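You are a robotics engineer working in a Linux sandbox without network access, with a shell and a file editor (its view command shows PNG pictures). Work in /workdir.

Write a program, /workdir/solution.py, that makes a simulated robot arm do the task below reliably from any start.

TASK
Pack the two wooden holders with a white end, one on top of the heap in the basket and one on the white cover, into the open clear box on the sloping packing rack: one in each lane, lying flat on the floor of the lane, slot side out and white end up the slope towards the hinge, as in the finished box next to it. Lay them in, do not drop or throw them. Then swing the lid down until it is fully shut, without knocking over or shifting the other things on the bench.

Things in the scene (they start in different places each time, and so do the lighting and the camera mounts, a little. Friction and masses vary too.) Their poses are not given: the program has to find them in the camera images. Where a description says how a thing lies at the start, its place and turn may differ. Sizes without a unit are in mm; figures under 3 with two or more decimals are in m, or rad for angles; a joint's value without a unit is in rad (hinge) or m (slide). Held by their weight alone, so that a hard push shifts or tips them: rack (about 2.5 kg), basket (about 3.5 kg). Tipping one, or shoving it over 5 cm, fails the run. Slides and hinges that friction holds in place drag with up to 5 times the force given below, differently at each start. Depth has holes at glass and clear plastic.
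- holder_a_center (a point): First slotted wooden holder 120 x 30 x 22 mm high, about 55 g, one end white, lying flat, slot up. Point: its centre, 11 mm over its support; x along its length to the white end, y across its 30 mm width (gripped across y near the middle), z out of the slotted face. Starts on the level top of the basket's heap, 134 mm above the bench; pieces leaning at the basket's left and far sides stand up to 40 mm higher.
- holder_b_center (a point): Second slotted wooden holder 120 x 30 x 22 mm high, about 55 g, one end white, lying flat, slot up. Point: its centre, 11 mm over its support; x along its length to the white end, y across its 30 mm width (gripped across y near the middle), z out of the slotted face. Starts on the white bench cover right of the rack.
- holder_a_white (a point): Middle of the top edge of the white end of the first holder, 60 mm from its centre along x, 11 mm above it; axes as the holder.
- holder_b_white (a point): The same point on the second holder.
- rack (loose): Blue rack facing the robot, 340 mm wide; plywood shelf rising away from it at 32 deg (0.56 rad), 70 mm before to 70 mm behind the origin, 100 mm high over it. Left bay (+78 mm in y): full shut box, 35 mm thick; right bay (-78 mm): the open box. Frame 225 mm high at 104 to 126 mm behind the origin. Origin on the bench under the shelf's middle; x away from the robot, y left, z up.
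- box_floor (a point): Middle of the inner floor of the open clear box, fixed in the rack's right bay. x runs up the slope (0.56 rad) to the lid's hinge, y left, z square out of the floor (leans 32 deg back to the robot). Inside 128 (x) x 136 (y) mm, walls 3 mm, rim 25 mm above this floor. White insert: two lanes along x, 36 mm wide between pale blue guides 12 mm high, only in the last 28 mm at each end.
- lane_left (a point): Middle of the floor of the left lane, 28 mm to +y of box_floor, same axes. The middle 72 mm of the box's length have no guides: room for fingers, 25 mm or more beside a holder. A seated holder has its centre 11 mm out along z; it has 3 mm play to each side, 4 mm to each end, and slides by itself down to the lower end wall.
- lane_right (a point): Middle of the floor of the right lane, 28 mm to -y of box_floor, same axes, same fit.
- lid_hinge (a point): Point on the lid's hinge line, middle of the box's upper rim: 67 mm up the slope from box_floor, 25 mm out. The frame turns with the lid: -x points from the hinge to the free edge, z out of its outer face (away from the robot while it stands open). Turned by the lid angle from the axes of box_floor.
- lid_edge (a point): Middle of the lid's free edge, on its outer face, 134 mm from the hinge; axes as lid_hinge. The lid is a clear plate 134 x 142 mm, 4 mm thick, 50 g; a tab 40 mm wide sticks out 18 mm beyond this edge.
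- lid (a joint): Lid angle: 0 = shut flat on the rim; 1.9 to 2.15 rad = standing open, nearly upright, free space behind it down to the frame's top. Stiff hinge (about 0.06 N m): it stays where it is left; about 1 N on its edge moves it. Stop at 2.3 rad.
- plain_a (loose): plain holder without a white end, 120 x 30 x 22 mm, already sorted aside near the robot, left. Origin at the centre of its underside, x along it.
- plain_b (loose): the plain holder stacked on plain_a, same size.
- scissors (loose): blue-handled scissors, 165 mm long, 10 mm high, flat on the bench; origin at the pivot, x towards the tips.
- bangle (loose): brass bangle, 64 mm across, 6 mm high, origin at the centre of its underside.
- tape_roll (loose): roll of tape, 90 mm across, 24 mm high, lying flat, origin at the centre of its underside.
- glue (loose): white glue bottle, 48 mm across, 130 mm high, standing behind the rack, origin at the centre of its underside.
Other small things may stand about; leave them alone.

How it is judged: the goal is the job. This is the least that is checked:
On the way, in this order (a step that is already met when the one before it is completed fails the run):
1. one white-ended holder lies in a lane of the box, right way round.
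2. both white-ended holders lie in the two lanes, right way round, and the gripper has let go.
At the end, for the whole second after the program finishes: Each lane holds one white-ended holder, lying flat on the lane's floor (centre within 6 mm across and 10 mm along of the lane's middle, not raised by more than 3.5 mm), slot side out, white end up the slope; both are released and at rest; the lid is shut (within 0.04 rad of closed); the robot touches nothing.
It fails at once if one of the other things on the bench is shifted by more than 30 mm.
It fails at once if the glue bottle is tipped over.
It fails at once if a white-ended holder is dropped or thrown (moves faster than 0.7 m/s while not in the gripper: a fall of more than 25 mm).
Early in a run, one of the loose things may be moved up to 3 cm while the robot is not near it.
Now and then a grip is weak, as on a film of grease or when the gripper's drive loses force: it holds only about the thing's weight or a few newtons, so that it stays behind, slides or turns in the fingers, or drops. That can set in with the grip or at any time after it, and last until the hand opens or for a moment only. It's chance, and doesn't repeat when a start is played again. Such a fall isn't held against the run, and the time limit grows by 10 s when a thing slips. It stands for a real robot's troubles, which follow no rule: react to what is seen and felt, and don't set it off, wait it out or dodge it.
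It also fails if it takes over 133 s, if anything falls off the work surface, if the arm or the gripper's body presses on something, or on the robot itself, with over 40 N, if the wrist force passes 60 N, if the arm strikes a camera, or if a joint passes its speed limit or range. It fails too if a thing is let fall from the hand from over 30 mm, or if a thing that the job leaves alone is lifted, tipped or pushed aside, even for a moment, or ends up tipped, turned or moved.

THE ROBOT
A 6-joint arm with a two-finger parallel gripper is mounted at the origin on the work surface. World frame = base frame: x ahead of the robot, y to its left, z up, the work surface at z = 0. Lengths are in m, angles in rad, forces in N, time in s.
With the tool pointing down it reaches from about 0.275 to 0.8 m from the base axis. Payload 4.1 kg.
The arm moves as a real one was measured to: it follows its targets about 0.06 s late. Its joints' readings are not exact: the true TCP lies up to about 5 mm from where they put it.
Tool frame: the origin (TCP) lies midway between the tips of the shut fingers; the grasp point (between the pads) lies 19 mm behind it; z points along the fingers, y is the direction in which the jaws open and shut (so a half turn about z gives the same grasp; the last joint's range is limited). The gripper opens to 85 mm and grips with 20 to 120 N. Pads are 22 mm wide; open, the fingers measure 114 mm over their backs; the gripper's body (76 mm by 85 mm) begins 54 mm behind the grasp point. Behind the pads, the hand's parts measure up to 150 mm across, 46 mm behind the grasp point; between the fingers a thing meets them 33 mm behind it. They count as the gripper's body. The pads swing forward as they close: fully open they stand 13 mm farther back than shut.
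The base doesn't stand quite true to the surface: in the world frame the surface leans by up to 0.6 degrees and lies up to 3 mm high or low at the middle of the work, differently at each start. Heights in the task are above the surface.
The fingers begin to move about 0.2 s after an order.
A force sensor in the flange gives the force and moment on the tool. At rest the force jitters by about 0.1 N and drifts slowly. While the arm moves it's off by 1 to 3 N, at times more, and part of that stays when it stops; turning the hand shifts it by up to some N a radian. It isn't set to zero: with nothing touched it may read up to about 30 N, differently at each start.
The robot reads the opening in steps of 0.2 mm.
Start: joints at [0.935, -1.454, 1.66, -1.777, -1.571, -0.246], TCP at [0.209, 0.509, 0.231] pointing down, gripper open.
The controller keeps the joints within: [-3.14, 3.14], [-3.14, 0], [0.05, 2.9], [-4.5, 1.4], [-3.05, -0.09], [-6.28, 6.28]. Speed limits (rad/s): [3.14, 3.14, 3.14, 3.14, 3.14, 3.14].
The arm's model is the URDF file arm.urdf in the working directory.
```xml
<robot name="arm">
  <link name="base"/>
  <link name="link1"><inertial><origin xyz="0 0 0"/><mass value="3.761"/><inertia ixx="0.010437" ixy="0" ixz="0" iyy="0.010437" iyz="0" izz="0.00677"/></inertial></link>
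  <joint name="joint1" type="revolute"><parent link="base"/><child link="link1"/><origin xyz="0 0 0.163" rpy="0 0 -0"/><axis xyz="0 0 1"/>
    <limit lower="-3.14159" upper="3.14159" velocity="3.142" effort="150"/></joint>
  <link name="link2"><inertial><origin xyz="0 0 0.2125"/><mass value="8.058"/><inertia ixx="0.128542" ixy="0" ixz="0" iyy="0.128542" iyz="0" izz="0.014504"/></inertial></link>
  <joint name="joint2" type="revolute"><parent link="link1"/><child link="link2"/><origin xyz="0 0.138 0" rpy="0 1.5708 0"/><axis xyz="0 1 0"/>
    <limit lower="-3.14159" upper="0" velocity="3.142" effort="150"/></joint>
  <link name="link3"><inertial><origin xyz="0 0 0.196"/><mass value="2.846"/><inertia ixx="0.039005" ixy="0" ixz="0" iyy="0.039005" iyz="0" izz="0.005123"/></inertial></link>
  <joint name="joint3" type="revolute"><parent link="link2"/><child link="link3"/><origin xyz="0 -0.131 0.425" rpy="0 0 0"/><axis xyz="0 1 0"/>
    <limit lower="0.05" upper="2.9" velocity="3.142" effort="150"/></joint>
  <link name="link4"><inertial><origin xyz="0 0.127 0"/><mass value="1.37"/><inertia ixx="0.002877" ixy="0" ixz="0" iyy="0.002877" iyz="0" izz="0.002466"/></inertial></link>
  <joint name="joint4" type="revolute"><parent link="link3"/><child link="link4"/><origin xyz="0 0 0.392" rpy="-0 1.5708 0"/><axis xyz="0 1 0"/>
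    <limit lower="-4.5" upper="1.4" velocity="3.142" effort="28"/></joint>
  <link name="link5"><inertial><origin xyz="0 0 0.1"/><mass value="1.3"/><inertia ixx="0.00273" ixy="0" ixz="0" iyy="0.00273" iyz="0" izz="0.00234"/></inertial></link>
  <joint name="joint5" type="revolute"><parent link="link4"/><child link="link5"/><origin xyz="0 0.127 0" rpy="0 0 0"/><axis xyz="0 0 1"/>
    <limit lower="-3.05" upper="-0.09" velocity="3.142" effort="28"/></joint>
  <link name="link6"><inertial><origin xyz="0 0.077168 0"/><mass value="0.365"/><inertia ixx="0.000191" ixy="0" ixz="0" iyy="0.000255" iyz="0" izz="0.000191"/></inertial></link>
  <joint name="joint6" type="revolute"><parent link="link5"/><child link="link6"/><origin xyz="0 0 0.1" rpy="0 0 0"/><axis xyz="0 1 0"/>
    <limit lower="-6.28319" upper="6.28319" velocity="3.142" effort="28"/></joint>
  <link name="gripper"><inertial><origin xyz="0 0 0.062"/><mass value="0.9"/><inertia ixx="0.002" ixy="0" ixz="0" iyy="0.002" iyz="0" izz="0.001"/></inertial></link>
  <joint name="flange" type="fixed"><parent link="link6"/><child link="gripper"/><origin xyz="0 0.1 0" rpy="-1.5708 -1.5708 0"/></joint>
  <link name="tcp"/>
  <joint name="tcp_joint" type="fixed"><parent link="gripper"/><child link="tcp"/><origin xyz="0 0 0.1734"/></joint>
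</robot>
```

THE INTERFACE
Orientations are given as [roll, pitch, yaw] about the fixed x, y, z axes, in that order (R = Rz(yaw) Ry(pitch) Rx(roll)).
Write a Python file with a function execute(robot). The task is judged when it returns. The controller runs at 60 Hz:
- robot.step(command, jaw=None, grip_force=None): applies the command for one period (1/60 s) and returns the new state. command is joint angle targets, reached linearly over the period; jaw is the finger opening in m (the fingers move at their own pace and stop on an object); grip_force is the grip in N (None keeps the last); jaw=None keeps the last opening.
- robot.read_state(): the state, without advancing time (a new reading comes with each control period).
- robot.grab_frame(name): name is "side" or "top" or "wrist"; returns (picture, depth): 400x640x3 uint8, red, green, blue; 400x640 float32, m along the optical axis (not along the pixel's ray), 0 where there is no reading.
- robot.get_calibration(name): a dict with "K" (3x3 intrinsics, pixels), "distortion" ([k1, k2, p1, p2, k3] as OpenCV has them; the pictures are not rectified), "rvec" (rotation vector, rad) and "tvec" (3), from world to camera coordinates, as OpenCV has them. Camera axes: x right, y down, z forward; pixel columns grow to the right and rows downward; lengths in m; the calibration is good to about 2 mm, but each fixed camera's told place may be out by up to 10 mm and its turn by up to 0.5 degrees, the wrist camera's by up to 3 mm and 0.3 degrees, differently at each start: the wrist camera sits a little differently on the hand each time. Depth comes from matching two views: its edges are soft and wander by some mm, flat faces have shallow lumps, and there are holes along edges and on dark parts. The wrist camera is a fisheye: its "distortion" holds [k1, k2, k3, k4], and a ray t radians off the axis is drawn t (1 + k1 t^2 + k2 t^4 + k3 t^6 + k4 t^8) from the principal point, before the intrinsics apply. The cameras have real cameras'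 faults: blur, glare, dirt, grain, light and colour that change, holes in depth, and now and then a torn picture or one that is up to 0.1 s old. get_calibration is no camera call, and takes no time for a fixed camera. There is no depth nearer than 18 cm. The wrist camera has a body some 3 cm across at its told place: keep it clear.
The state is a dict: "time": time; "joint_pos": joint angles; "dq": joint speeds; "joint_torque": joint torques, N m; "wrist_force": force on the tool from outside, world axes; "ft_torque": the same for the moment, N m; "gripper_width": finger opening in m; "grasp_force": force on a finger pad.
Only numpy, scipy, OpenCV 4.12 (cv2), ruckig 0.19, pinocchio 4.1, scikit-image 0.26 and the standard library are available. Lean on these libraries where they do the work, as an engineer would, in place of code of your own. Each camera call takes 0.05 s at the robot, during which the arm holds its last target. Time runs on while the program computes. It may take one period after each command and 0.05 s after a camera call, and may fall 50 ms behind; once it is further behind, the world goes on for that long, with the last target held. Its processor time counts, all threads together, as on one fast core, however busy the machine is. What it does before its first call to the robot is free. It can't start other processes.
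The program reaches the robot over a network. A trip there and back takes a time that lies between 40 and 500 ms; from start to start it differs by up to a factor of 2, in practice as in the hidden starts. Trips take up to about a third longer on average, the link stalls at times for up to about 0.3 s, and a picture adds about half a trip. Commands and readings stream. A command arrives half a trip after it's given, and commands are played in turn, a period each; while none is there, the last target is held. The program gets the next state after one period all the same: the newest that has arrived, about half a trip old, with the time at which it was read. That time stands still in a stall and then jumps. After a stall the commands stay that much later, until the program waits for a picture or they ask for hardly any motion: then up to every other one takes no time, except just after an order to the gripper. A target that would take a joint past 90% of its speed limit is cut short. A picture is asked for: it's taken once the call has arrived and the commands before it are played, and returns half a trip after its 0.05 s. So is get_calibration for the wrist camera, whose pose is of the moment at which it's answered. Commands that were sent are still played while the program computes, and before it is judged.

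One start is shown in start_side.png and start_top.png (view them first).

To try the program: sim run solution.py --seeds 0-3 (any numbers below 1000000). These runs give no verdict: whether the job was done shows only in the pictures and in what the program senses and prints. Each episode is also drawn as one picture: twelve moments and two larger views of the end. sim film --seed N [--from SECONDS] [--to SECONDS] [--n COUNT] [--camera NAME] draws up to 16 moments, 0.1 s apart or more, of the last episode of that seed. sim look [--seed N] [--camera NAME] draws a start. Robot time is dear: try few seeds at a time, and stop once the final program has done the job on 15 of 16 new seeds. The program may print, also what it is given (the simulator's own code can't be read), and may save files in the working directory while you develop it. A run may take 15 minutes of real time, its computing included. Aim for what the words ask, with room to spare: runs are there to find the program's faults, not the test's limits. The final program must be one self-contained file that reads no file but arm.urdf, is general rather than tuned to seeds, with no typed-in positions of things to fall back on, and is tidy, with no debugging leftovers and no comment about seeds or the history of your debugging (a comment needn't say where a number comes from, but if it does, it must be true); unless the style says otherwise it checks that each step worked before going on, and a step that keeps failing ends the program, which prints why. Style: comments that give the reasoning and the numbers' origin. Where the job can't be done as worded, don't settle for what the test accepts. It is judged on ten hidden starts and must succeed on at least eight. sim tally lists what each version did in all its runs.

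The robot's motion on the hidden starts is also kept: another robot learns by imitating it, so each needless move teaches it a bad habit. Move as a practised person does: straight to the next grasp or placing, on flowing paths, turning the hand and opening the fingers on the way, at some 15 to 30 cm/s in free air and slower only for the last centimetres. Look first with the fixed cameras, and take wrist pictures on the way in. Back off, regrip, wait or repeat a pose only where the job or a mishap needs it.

View /workdir/start_side.png

View /workdir/start_top.png

```bash
cd /workdir; ls -la; sim --help; sim run --help; sim look --help; sim film --help; nproc; python3 -V
```

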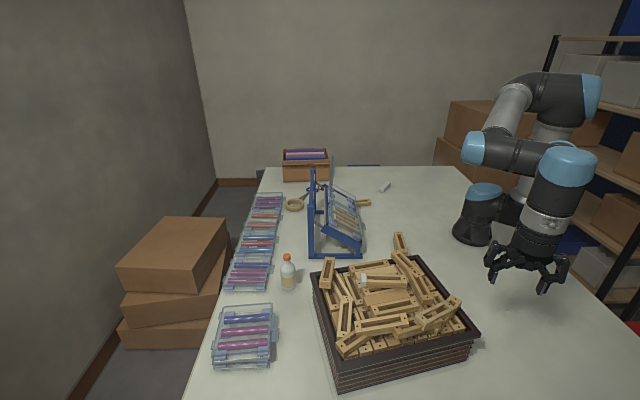

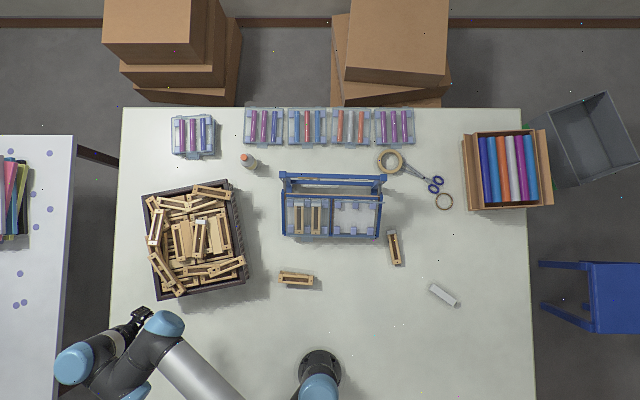

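```text
total 656
drwxr-xr-x  3 agent agent   4096 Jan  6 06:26 .
drwxr-xr-x 23 root  root    4096 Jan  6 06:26 ..
-rw-r--r--  1 agent agent   2853 Jan  1  1970 arm.urdf
drwxr-xr-x  2 agent agent   4096 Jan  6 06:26 pics
-rw-r--r--  1 agent agent 281425 Jan  1  1970 start_side.png
-rw-r--r--  1 agent agent 371401 Jan  1  1970 start_top.png
usage: sim [-h] {run,look,film,tally} ...

positional arguments:
  {run,look,film,tally}

options:
  -h, --help            show this help message and exit
usage: sim run [-h] [--seeds SEEDS] [--film] program

positional arguments:
  program

options:
  -h, --help     show this help message and exit
  --seeds SEEDS
  --film
usage: sim look [-h] [--seed SEED] [--camera CAMERA]

options:
  -h, --help       show this help message and exit
  --seed SEED
  --camera CAMERA
usage: sim film [-h] [--seed SEED] [--from START] [--to STOP] [--n N]
                [--camera CAMERA]

options:
  -h, --help       show this help message and exit
  --seed SEED
  --from START
  --to STOP
  --n N
  --camera CAMERA
4
Python 3.13.15
```

```bash
cd /workdir; mkdir -p dev data; cat > dev/grab.py <<'E'
import numpy as np, pickle, time, os
def execute(robot):
    s=robot.read_state(); print(s)
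    out={'state':s}
    for n in ['top','side','wrist']:
        c=robot.get_calibration(n)
        fr=[robot.grab_frame(n) for _ in range(2)]
        out[n]=(c,fr)
        print(n,c, robot.read_state()['time'])
    i=0
    while os.path.exists(f'/workdir/data/g{i}.pkl'): i+=1
    pickle.dump(out,open(f'/workdir/data/g{i}.pkl','wb'))
    print('saved',i)
E
sim run dev/grab.py --seeds 0-0; ls data pics; sim look --seed 1; sim look --seed 1 --camera wrist
```

```text
seed 0: ran (4.43 s)
  peaks (forces smoothed over 0.04 s; joint_speed as a share of its limit): {'wrist_N': 0.02, 'joint_speed': 0.0}
  printed:
    {'time': 0.0, 'joint_pos': array([ 0.934896, -1.4535  ,  1.660008, -1.777296, -1.5708  , -0.246108]), 'dq': array([ 6.17791849e-04, -3.63298602e-04, -1.96700891e-03, -1.23957008e-04,
           -2.09263178e-03, -4.02416438e-05]), 'joint_torque': array([-1.23439527e-02, -2.81688554e+01, -2.26251446e+01, -2.52624624e+00,
           -6.59458168e-03,  9.46851001e-03]), 'wrist_force': array([ 2.42349456,  3.96252653, -6.5928697 ]), 'ft_torque': array([ 0.09607702, -0.13402255, -0.04463073]), 'grasp_force': 0.0, 'gripper_width': 0.08537600000000001}
    top {'K': array([[366.73,   0.  , 320.78],
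           [  0.  , 366.79, 191.74],
           [  0.  ,   0.  ,   1.  ]]), 'distortion': array([-3.283e-02,  3.659e-02, -2.300e-04,  3.000e-05, -1.260e-02]), 'rvec': array([ 2.16177233, -2.18429378,  0.09567476]), 'tvec': array([-0.02579626,  0.6171211 ,  1.27307497])} 0.8
    side {'K': array([[293.47222222,   0.        , 327.03888889],
           [  0.        , 293.47222222, 193.57222222],
           [  0.        ,   0.        ,   1.        ]]), 'distortion': array([0., 0., 0., 0., 0.]), 'rvec': array([ 0.04554325,  2.65767915, -1.59284205]), 'tvec': array([0.59914148, 0.17181273, 1.23434643])} 1.775
    wrist {'K': array([[299.944,   0.   , 315.836],
           [  0.   , 299.948, 210.448],
           [  0.   ,   0.   ,   1.   ]]), 'distortion': array([-2.335e-02, -2.700e-04, -9.000e-05, -5.200e-04]), 'rvec': array([-2.80845411,  0.55490525,  0.08004744]), 'tvec': array([0.01791024, 0.49209699, 0.53254266])} 2.9833
    saved 0
1 run
data:
g0.pkl

pics:
picture: /workdir/pics/look_1.png
picture: /workdir/pics/look_2.png
```

View /workdir/pics/look_1.png

View /workdir/pics/look_2.png

```bash
cd /workdir; python3 -c "import cv2,pinocchio,ruckig,matplotlib" ; cat > dev/v.py <<'E'
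import pickle,cv2,numpy as np
d=pickle.load(open('data/g0.pkl','rb'))
for n in ['top','side','wrist']:
    c,fr=d[n]; R=cv2.Rodrigues(c['rvec'])[0]; print(n,-R.T@c['tvec'],R.T.round(3))
    im,dp=fr[0]
    dv=cv2.applyColorMap(np.clip((dp-dp[dp>0].min())/(np.percentile(dp[dp>0],70)-dp[dp>0].min())*255,0,255).astype(np.uint8),cv2.COLORMAP_TURBO); dv[dp==0]=0
    cv2.imwrite(f'pics/{n}.png',cv2.resize(np.vstack([im[...,::-1],dv]),None,fx=2,fy=2,interpolation=cv2.INTER_CUBIC))
E
python3 dev/v.py
```

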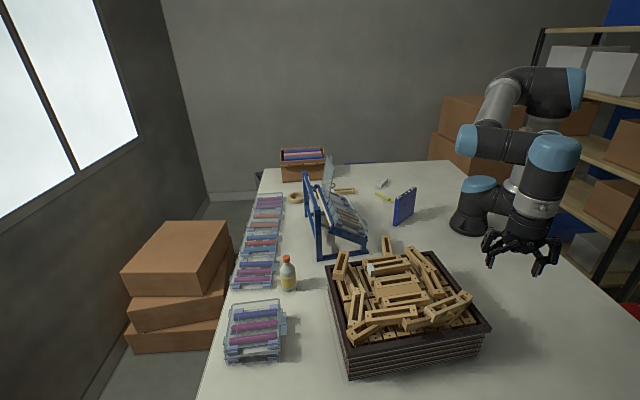

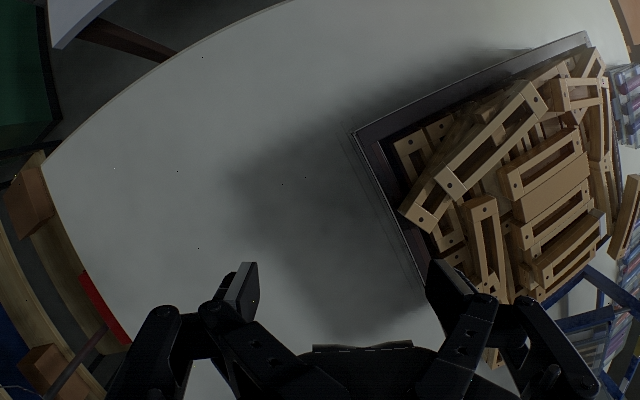

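```text
top [ 0.49812328 -0.03591178  1.3239363 ] [[-0.01  -0.996  0.091]
 [-1.     0.01   0.003]
 [-0.004 -0.091 -0.996]]
side [0.66172763 0.97778652 0.71982727] [[-0.999  0.003 -0.052]
 [ 0.047  0.471 -0.881]
 [ 0.022 -0.882 -0.471]]
wrist [0.22001544 0.58133521 0.37379738] [[ 0.925 -0.365 -0.107]
 [-0.38  -0.888 -0.258]
 [-0.001  0.279 -0.96 ]]
Traceback (most recent call last):
  File "<string>", line 1, in <module>
    import cv2,pinocchio,ruckig,matplotlib
ModuleNotFoundError: No module named 'matplotlib'
```

View /workdir/pics/top.png

View /workdir/pics/side.png

View /workdir/pics/wrist.png

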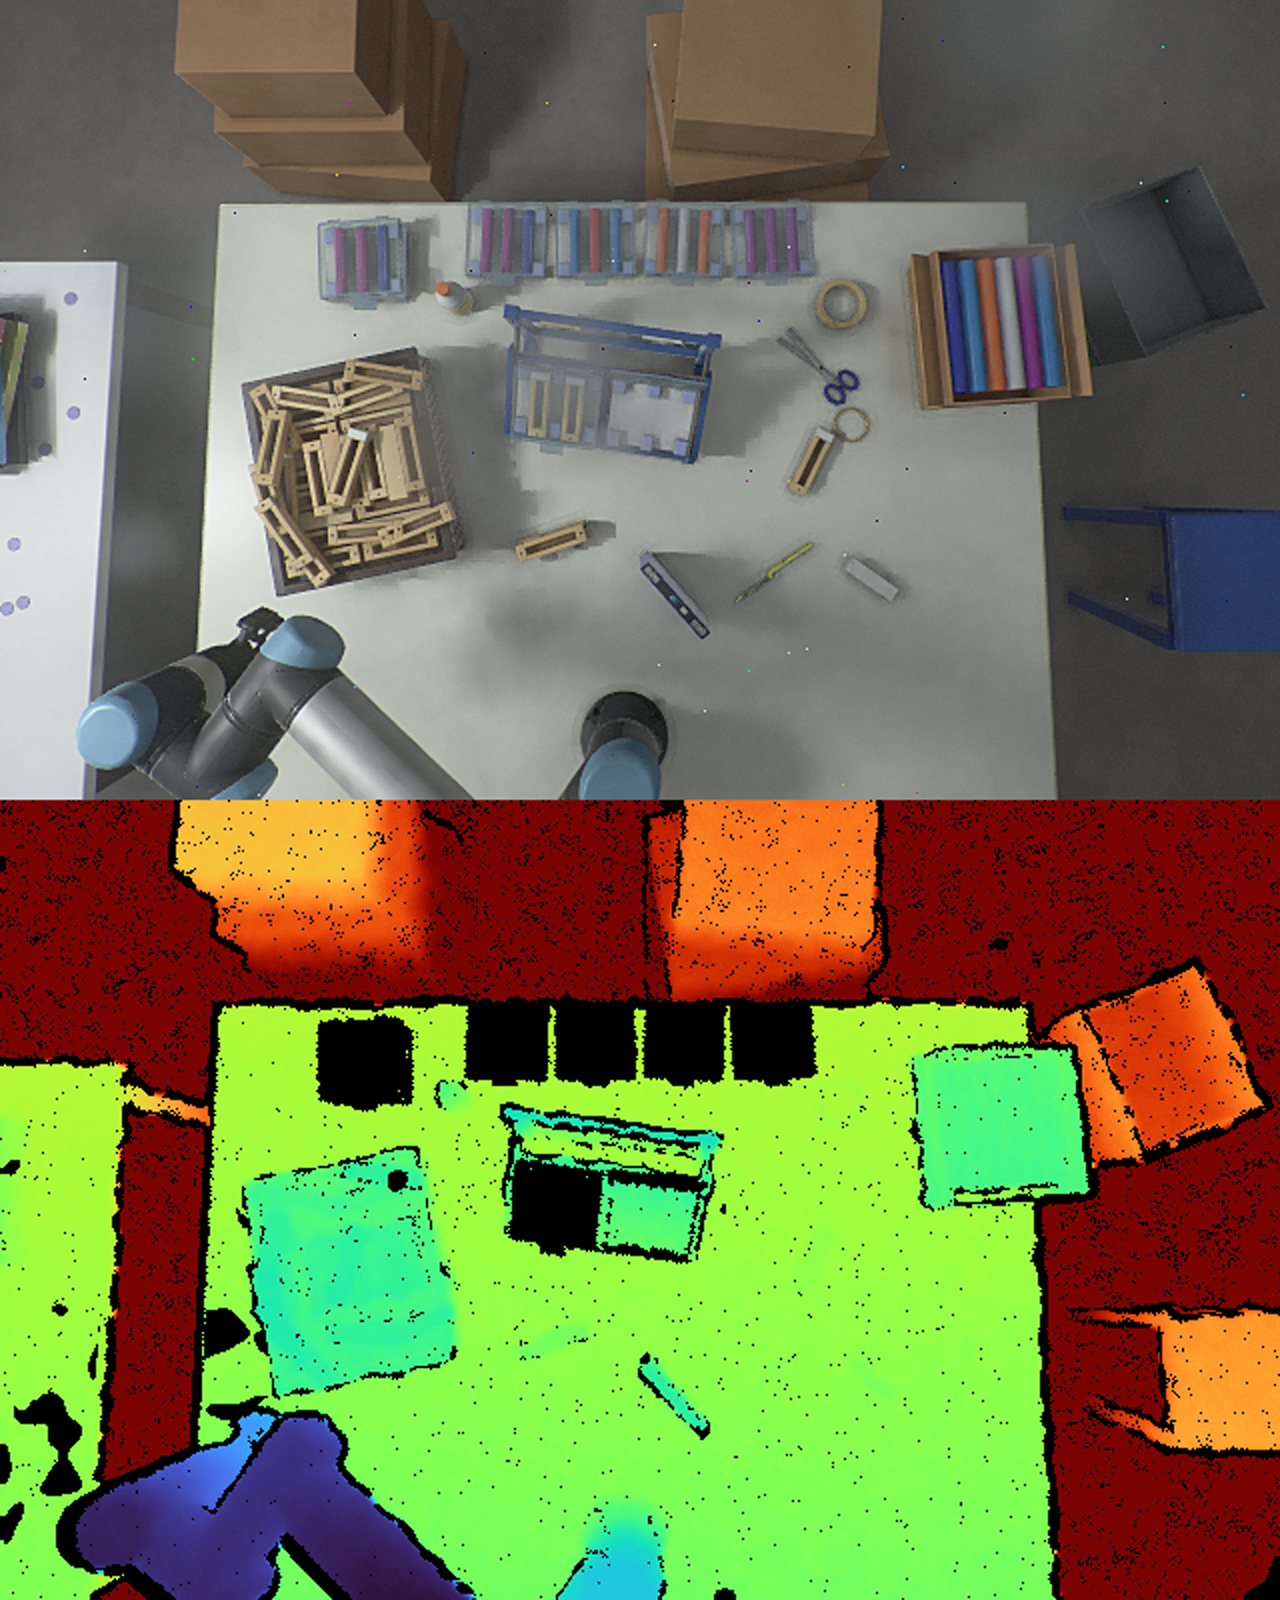

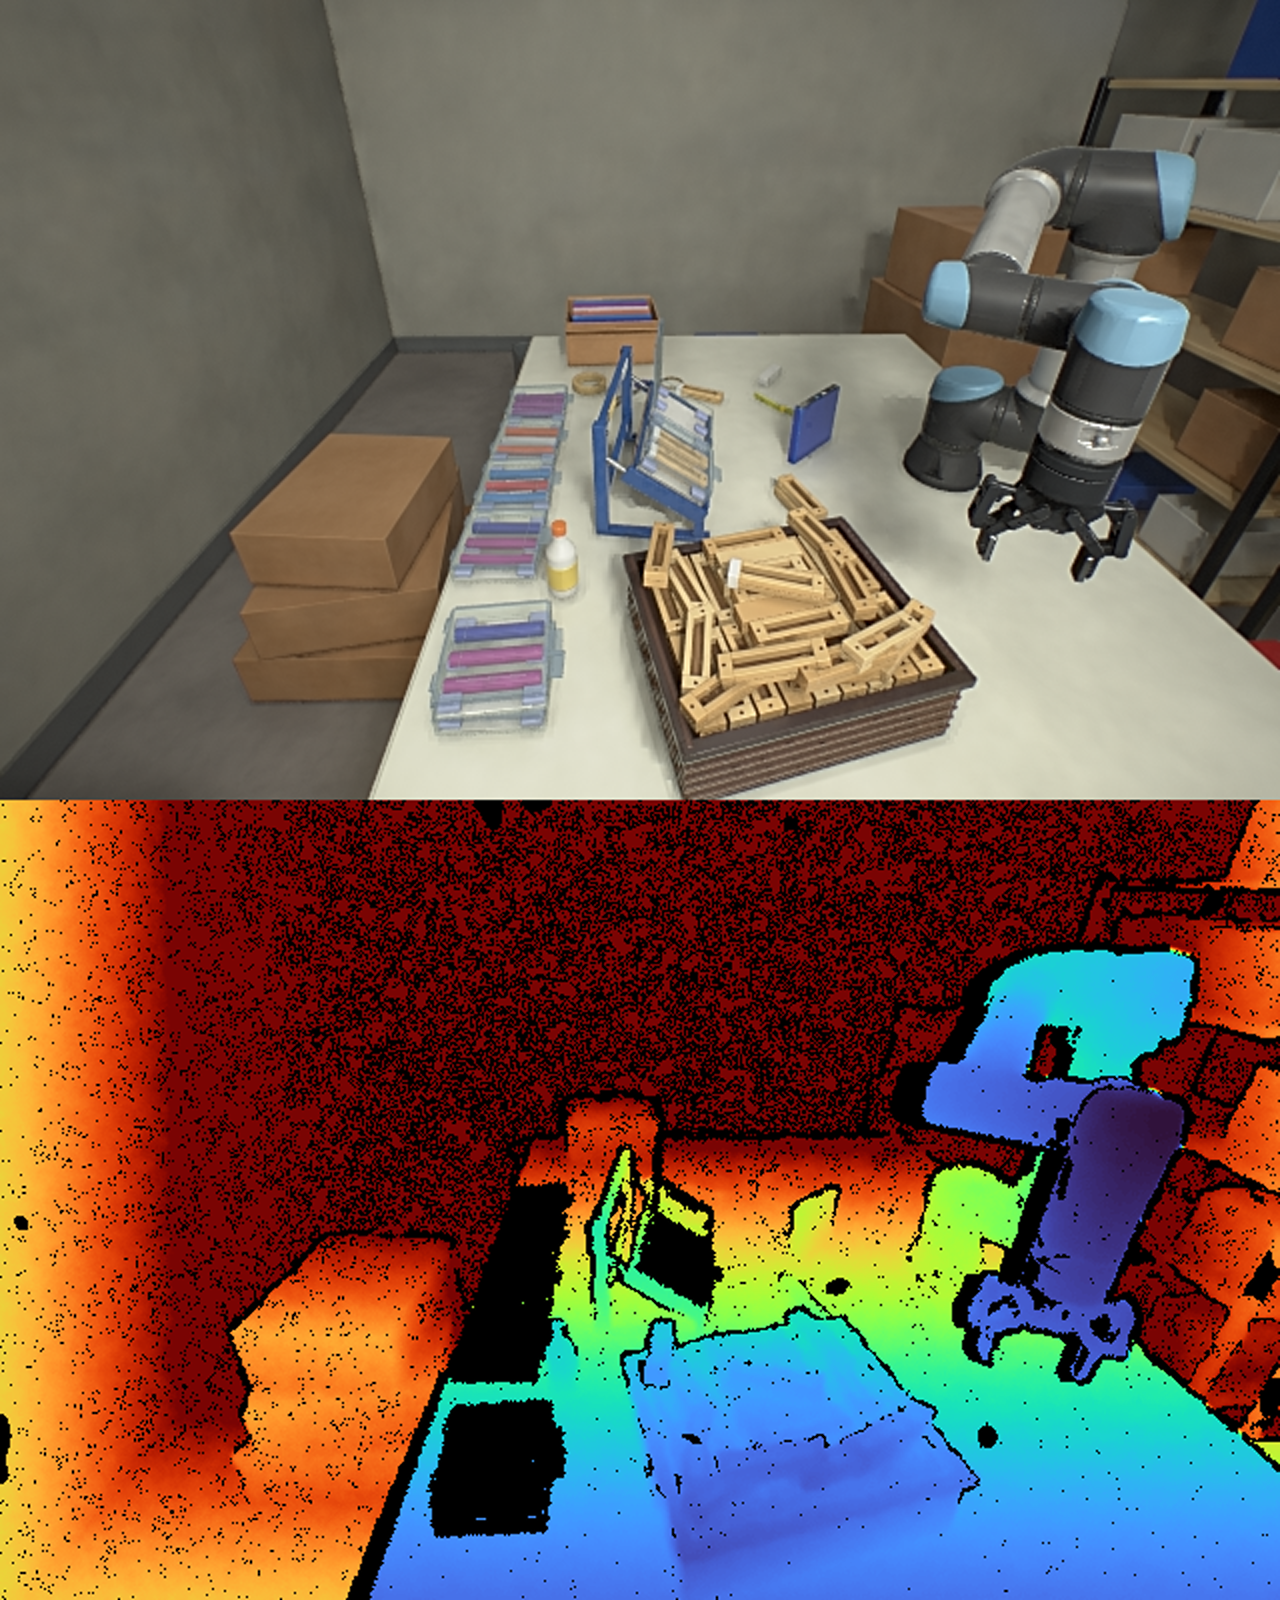

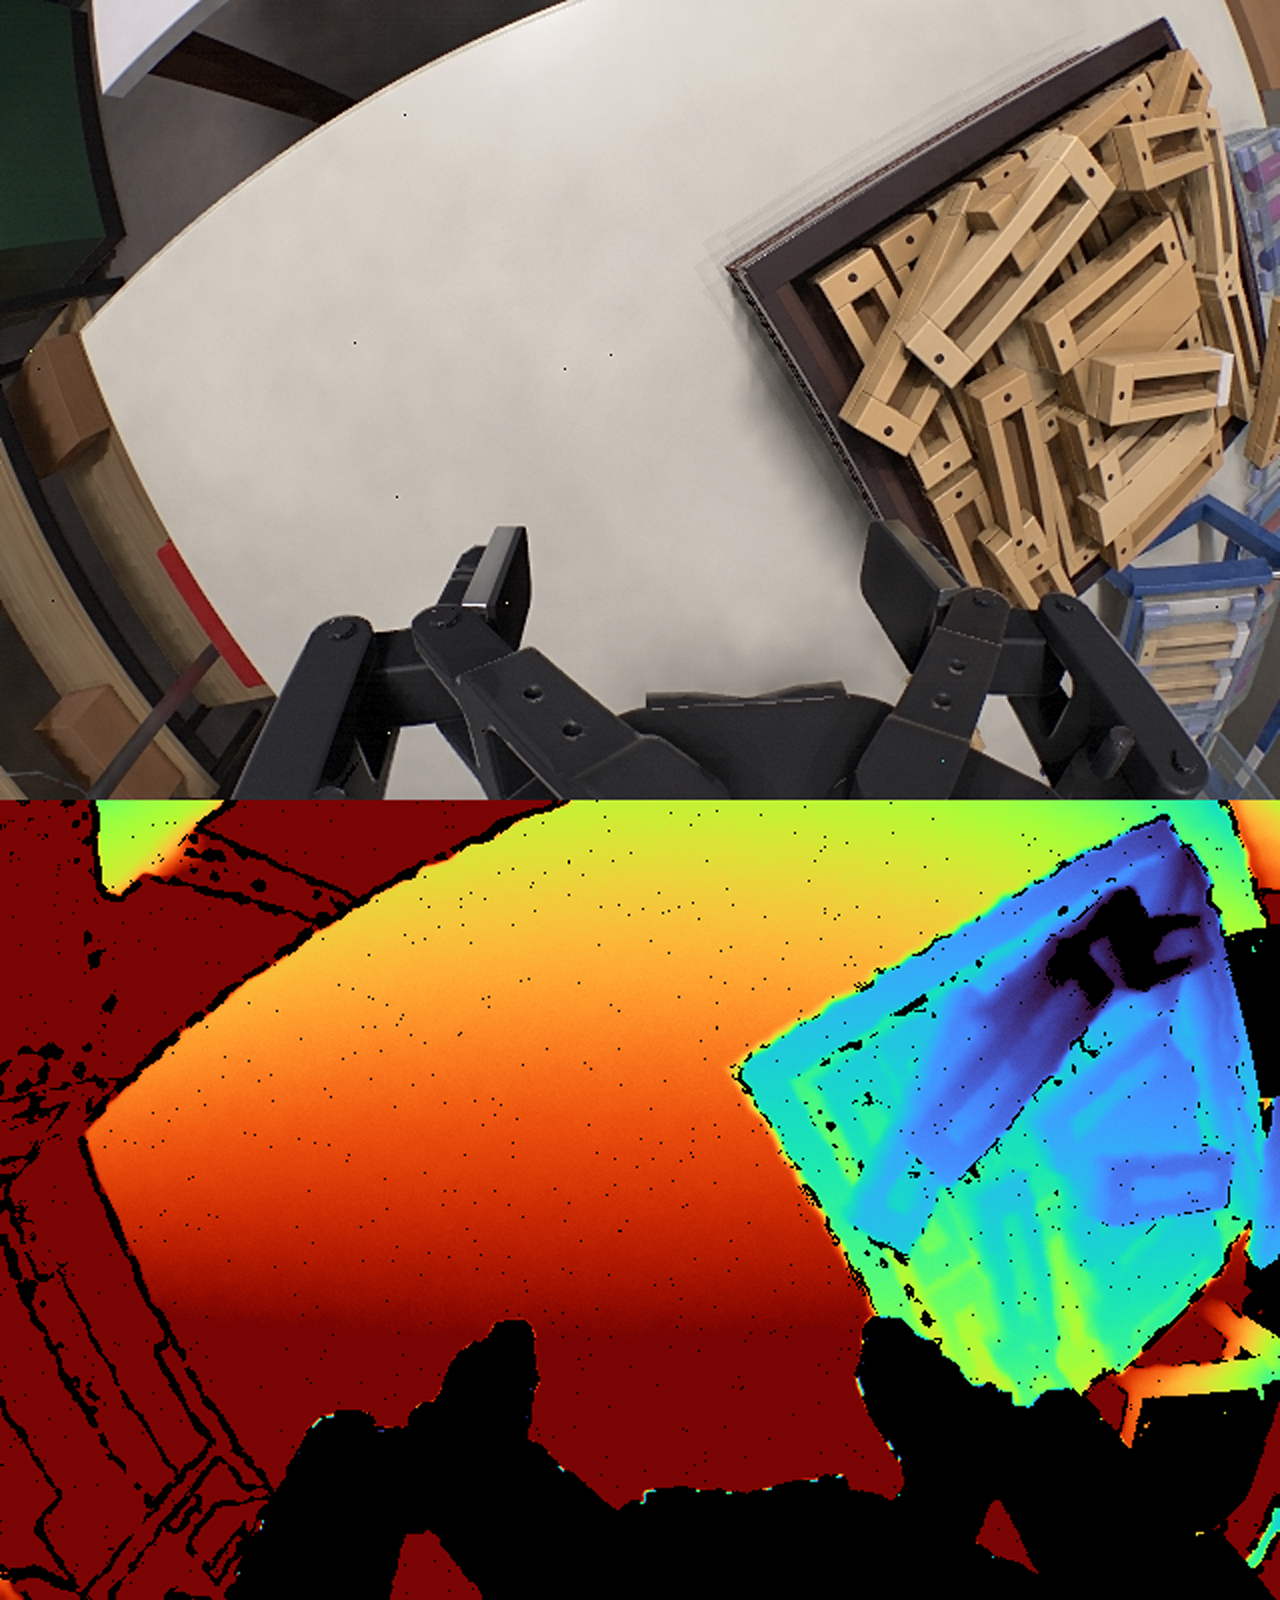

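```bash
cd /workdir; cat > dev/grab.py <<'E'
import numpy as np, pickle, time, os
def execute(robot):
    s=robot.read_state()
    out={'state':s}
    for n in ['top','side']:
        c=robot.get_calibration(n)
        out[n]=(c,[robot.grab_frame(n)])
    out['wristcal']=robot.get_calibration('wrist')
    i=0
    while True:
        try: f=open(f'/workdir/data/g{i}.pkl','xb'); break
        except FileExistsError: i+=1
    pickle.dump(out,f)
    print('saved',i,robot.read_state()['time'])
E
time sim run dev/grab.py --seeds 1-15 | grep -v peaks
cat > dev/v.py <<'E'
import pickle,cv2,numpy as np
ims=[]
for i in range(16):
    d=pickle.load(open(f'data/g{i}.pkl','rb'))
    im=d['top'][1][0][0][90:350,100:500,::-1].copy()
    im=cv2.resize(im,None,fx=1.25,fy=1.25,interpolation=cv2.INTER_CUBIC)
    cv2.putText(im,str(i),(5,20),0,.7,(0,0,255),2)
    ims.append(im)
cv2.imwrite('pics/a.png',np.vstack([np.hstack(ims[i:i+4]) for i in range(0,16,4)]))
E
python3 dev/v.py
```

View /workdir/pics/a.png

```text
seed 1: ran (2.9 s)
  printed:
    saved 1 1.3917
seed 2: ran (3.22 s)
  printed:
    saved 4 1.6833
seed 3: ran (2.84 s)
  printed:
    saved 3 1.3667
seed 4: ran (2.53 s)
  printed:
    saved 2 1.0917
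seed 5: ran (3.0 s)
  printed:
    saved 5 1.4833
seed 6: ran (3.04 s)
  printed:
    saved 6 1.5167
seed 7: ran (3.4 s)
  printed:
    saved 8 1.8417
seed 8: ran (2.8 s)
  printed:
    saved 7 1.3333
seed 9: ran (2.63 s)
  printed:
    saved 9 1.175
seed 10: ran (2.65 s)
  printed:
    saved 10 1.2
seed 11: ran (2.72 s)
  printed:
    saved 12 1.225
seed 12: ran (2.64 s)
  printed:
    saved 11 1.1917
seed 13: ran (2.65 s)
  printed:
    saved 13 1.2
seed 14: ran (2.93 s)
  printed:
    saved 14 1.4333
seed 15: ran (3.38 s)
  printed:
    saved 15 1.85
15 run

real	0m32.254s
user	0m0.031s
sys	0m0.010s
```

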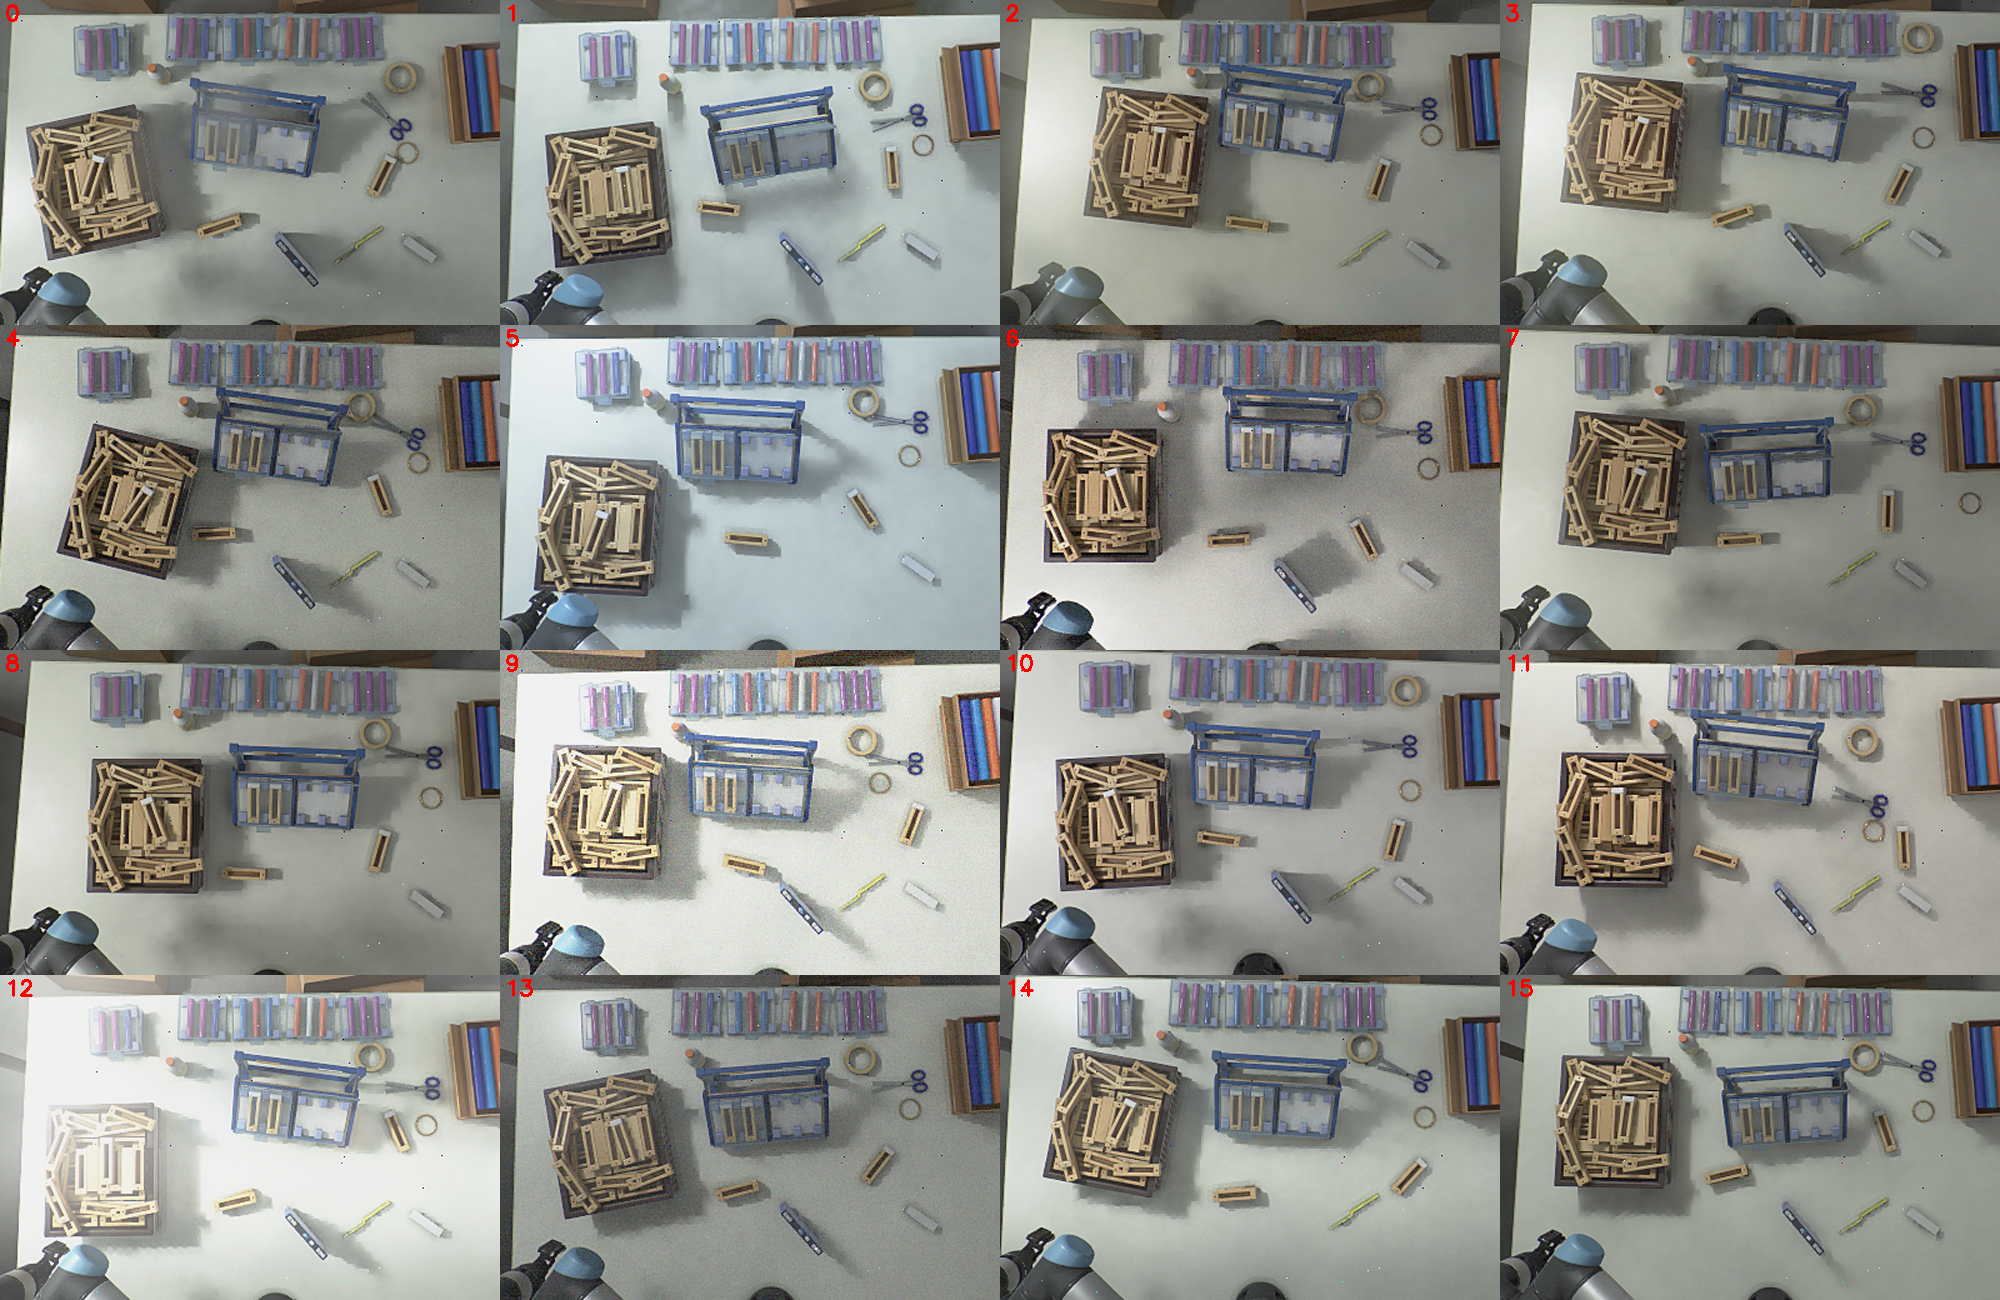

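```bash
cd /workdir; cat > dev/lib.py <<'E'
import numpy as np, cv2, pinocchio as pin
from scipy.spatial.transform import Rotation as Rot
M=pin.buildModelFromUrdf('/workdir/arm.urdf'); D=M.createData(); F=M.getFrameId('tcp')
def fk(q):
    pin.framesForwardKinematics(M,D,np.asarray(q,float)); return D.oMf[F].homogeneous.copy()
def ik(T,q):
    q=np.array(q,float); g=pin.SE3(T)
    for _ in range(60):
        J=pin.computeFrameJacobian(M,D,q,F); pin.framesForwardKinematics(M,D,q)
        e=pin.log6(D.oMf[F].actInv(g)).vector
        if np.abs(e).max()<1e-6: break
        d=np.linalg.solve(J.T@J+1e-6*np.eye(6),J.T@e); q+=d*min(1,.4/np.abs(d).max())
    return q
def pose(p=(0,0,0),rpy=(0,0,0)):
    T=np.eye(4); T[:3,3]=p; T[:3,:3]=Rot.from_euler('xyz',rpy).as_matrix(); return T
def camT(c):
    T=np.eye(4); T[:3,:3]=cv2.Rodrigues(np.asarray(c['rvec']))[0]; T[:3,3]=c['tvec']; return np.linalg.inv(T)
def proj(c,P,T=None):
    T=np.linalg.inv(camT(c) if T is None else T); p=P@T[:3,:3].T+T[:3,3]; k=c['distortion'];K=c['K']
    if len(k)==4:
        r=np.hypot(p[...,0],p[...,1])+1e-12; t=np.arctan2(r,p[...,2]); s=t*(1+k[0]*t**2+k[1]*t**4+k[2]*t**6+k[3]*t**8)/r
        x,y=p[...,0]*s,p[...,1]*s
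    else:
        x,y=p[...,0]/p[...,2],p[...,1]/p[...,2]; r=x*x+y*y; s=1+k[0]*r+k[1]*r*r+k[4]*r**3
        x,y=x*s+2*k[2]*x*y+k[3]*(r+2*x*x),y*s+k[2]*(r+2*y*y)+2*k[3]*x*y
    return np.stack([K[0,0]*x+K[0,2],K[1,1]*y+K[1,2]],-1)
def ortho(c,im,T,xr,yr,res,z=0,grid=None,Tc=None):
    xs=np.arange(xr[1],xr[0],-res); ys=np.arange(yr[1],yr[0],-res)
    X,Y=np.meshgrid(xs,ys,indexing='ij'); P=np.stack([X,Y,X*0+z],-1)@T[:3,:3].T+T[:3,3]
    uv=proj(c,P,Tc).astype(np.float32)
    o=cv2.remap(im,uv[...,0],uv[...,1],cv2.INTER_CUBIC)[...,::-1].copy()
    if grid:
        for x in np.arange(np.ceil(xr[0]/grid),xr[1]/grid)*grid:
            r=int(round((xr[1]-x)/res)); o[min(r,len(o)-1),::4]=(0,0,255); cv2.putText(o,'%d'%round(x*1000),(0,r),0,.4,(0,0,255))
        for y in np.arange(np.ceil(yr[0]/grid),yr[1]/grid)*grid:
            r=int(round((yr[1]-y)/res)); o[::4,min(r,o.shape[1]-1)]=(0,0,255); cv2.putText(o,'%d'%round(y*1000),(r,10),0,.4,(0,0,255))
    return o
E
cat > dev/v.py <<'E'
from lib import *
import pickle
np.set_printoptions(precision=4,suppress=True)
for i in range(5):
    d=pickle.load(open(f'data/g{i}.pkl','rb'))
    T=np.linalg.inv(fk(d['state']['joint_pos']))@camT(d['wristcal'] if i else d['wrist'][0]); print(T[:3])
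print(fk(d['state']['joint_pos']))
d=pickle.load(open(f'data/g0.pkl','rb'))
c,fr=d['top']
cv2.imwrite('pics/a.png',np.vstack([ortho(c,fr[0][0],np.eye(4),(.3,.8),(-.5,.6),.0008,z,.05) for z in (.022,.13)]))
E
python3 dev/v.py
```

View /workdir/pics/a.png

```text
[[-0.0004 -0.9602 -0.2795  0.0714]
 [ 1.     -0.0002 -0.0007 -0.0174]
 [ 0.0007 -0.2795  0.9602 -0.1425]]
[[-0.0004 -0.9601 -0.2795  0.0713]
 [ 1.     -0.0002 -0.0008 -0.0174]
 [ 0.0007 -0.2795  0.9601 -0.1425]]
[[-0.0004 -0.9602 -0.2795  0.0714]
 [ 1.     -0.0002 -0.0007 -0.0174]
 [ 0.0006 -0.2795  0.9602 -0.1425]]
[[-0.0004 -0.9601 -0.2795  0.0713]
 [ 1.     -0.0002 -0.0007 -0.0174]
 [ 0.0006 -0.2795  0.9601 -0.1425]]
[[-0.0004 -0.9602 -0.2795  0.0713]
 [ 1.     -0.0002 -0.0007 -0.0174]
 [ 0.0007 -0.2795  0.9602 -0.1425]]
[[ 0.38    0.925  -0.      0.209 ]
 [ 0.925  -0.38   -0.      0.5087]
 [-0.      0.     -1.      0.2313]
 [ 0.      0.      0.      1.    ]]
```

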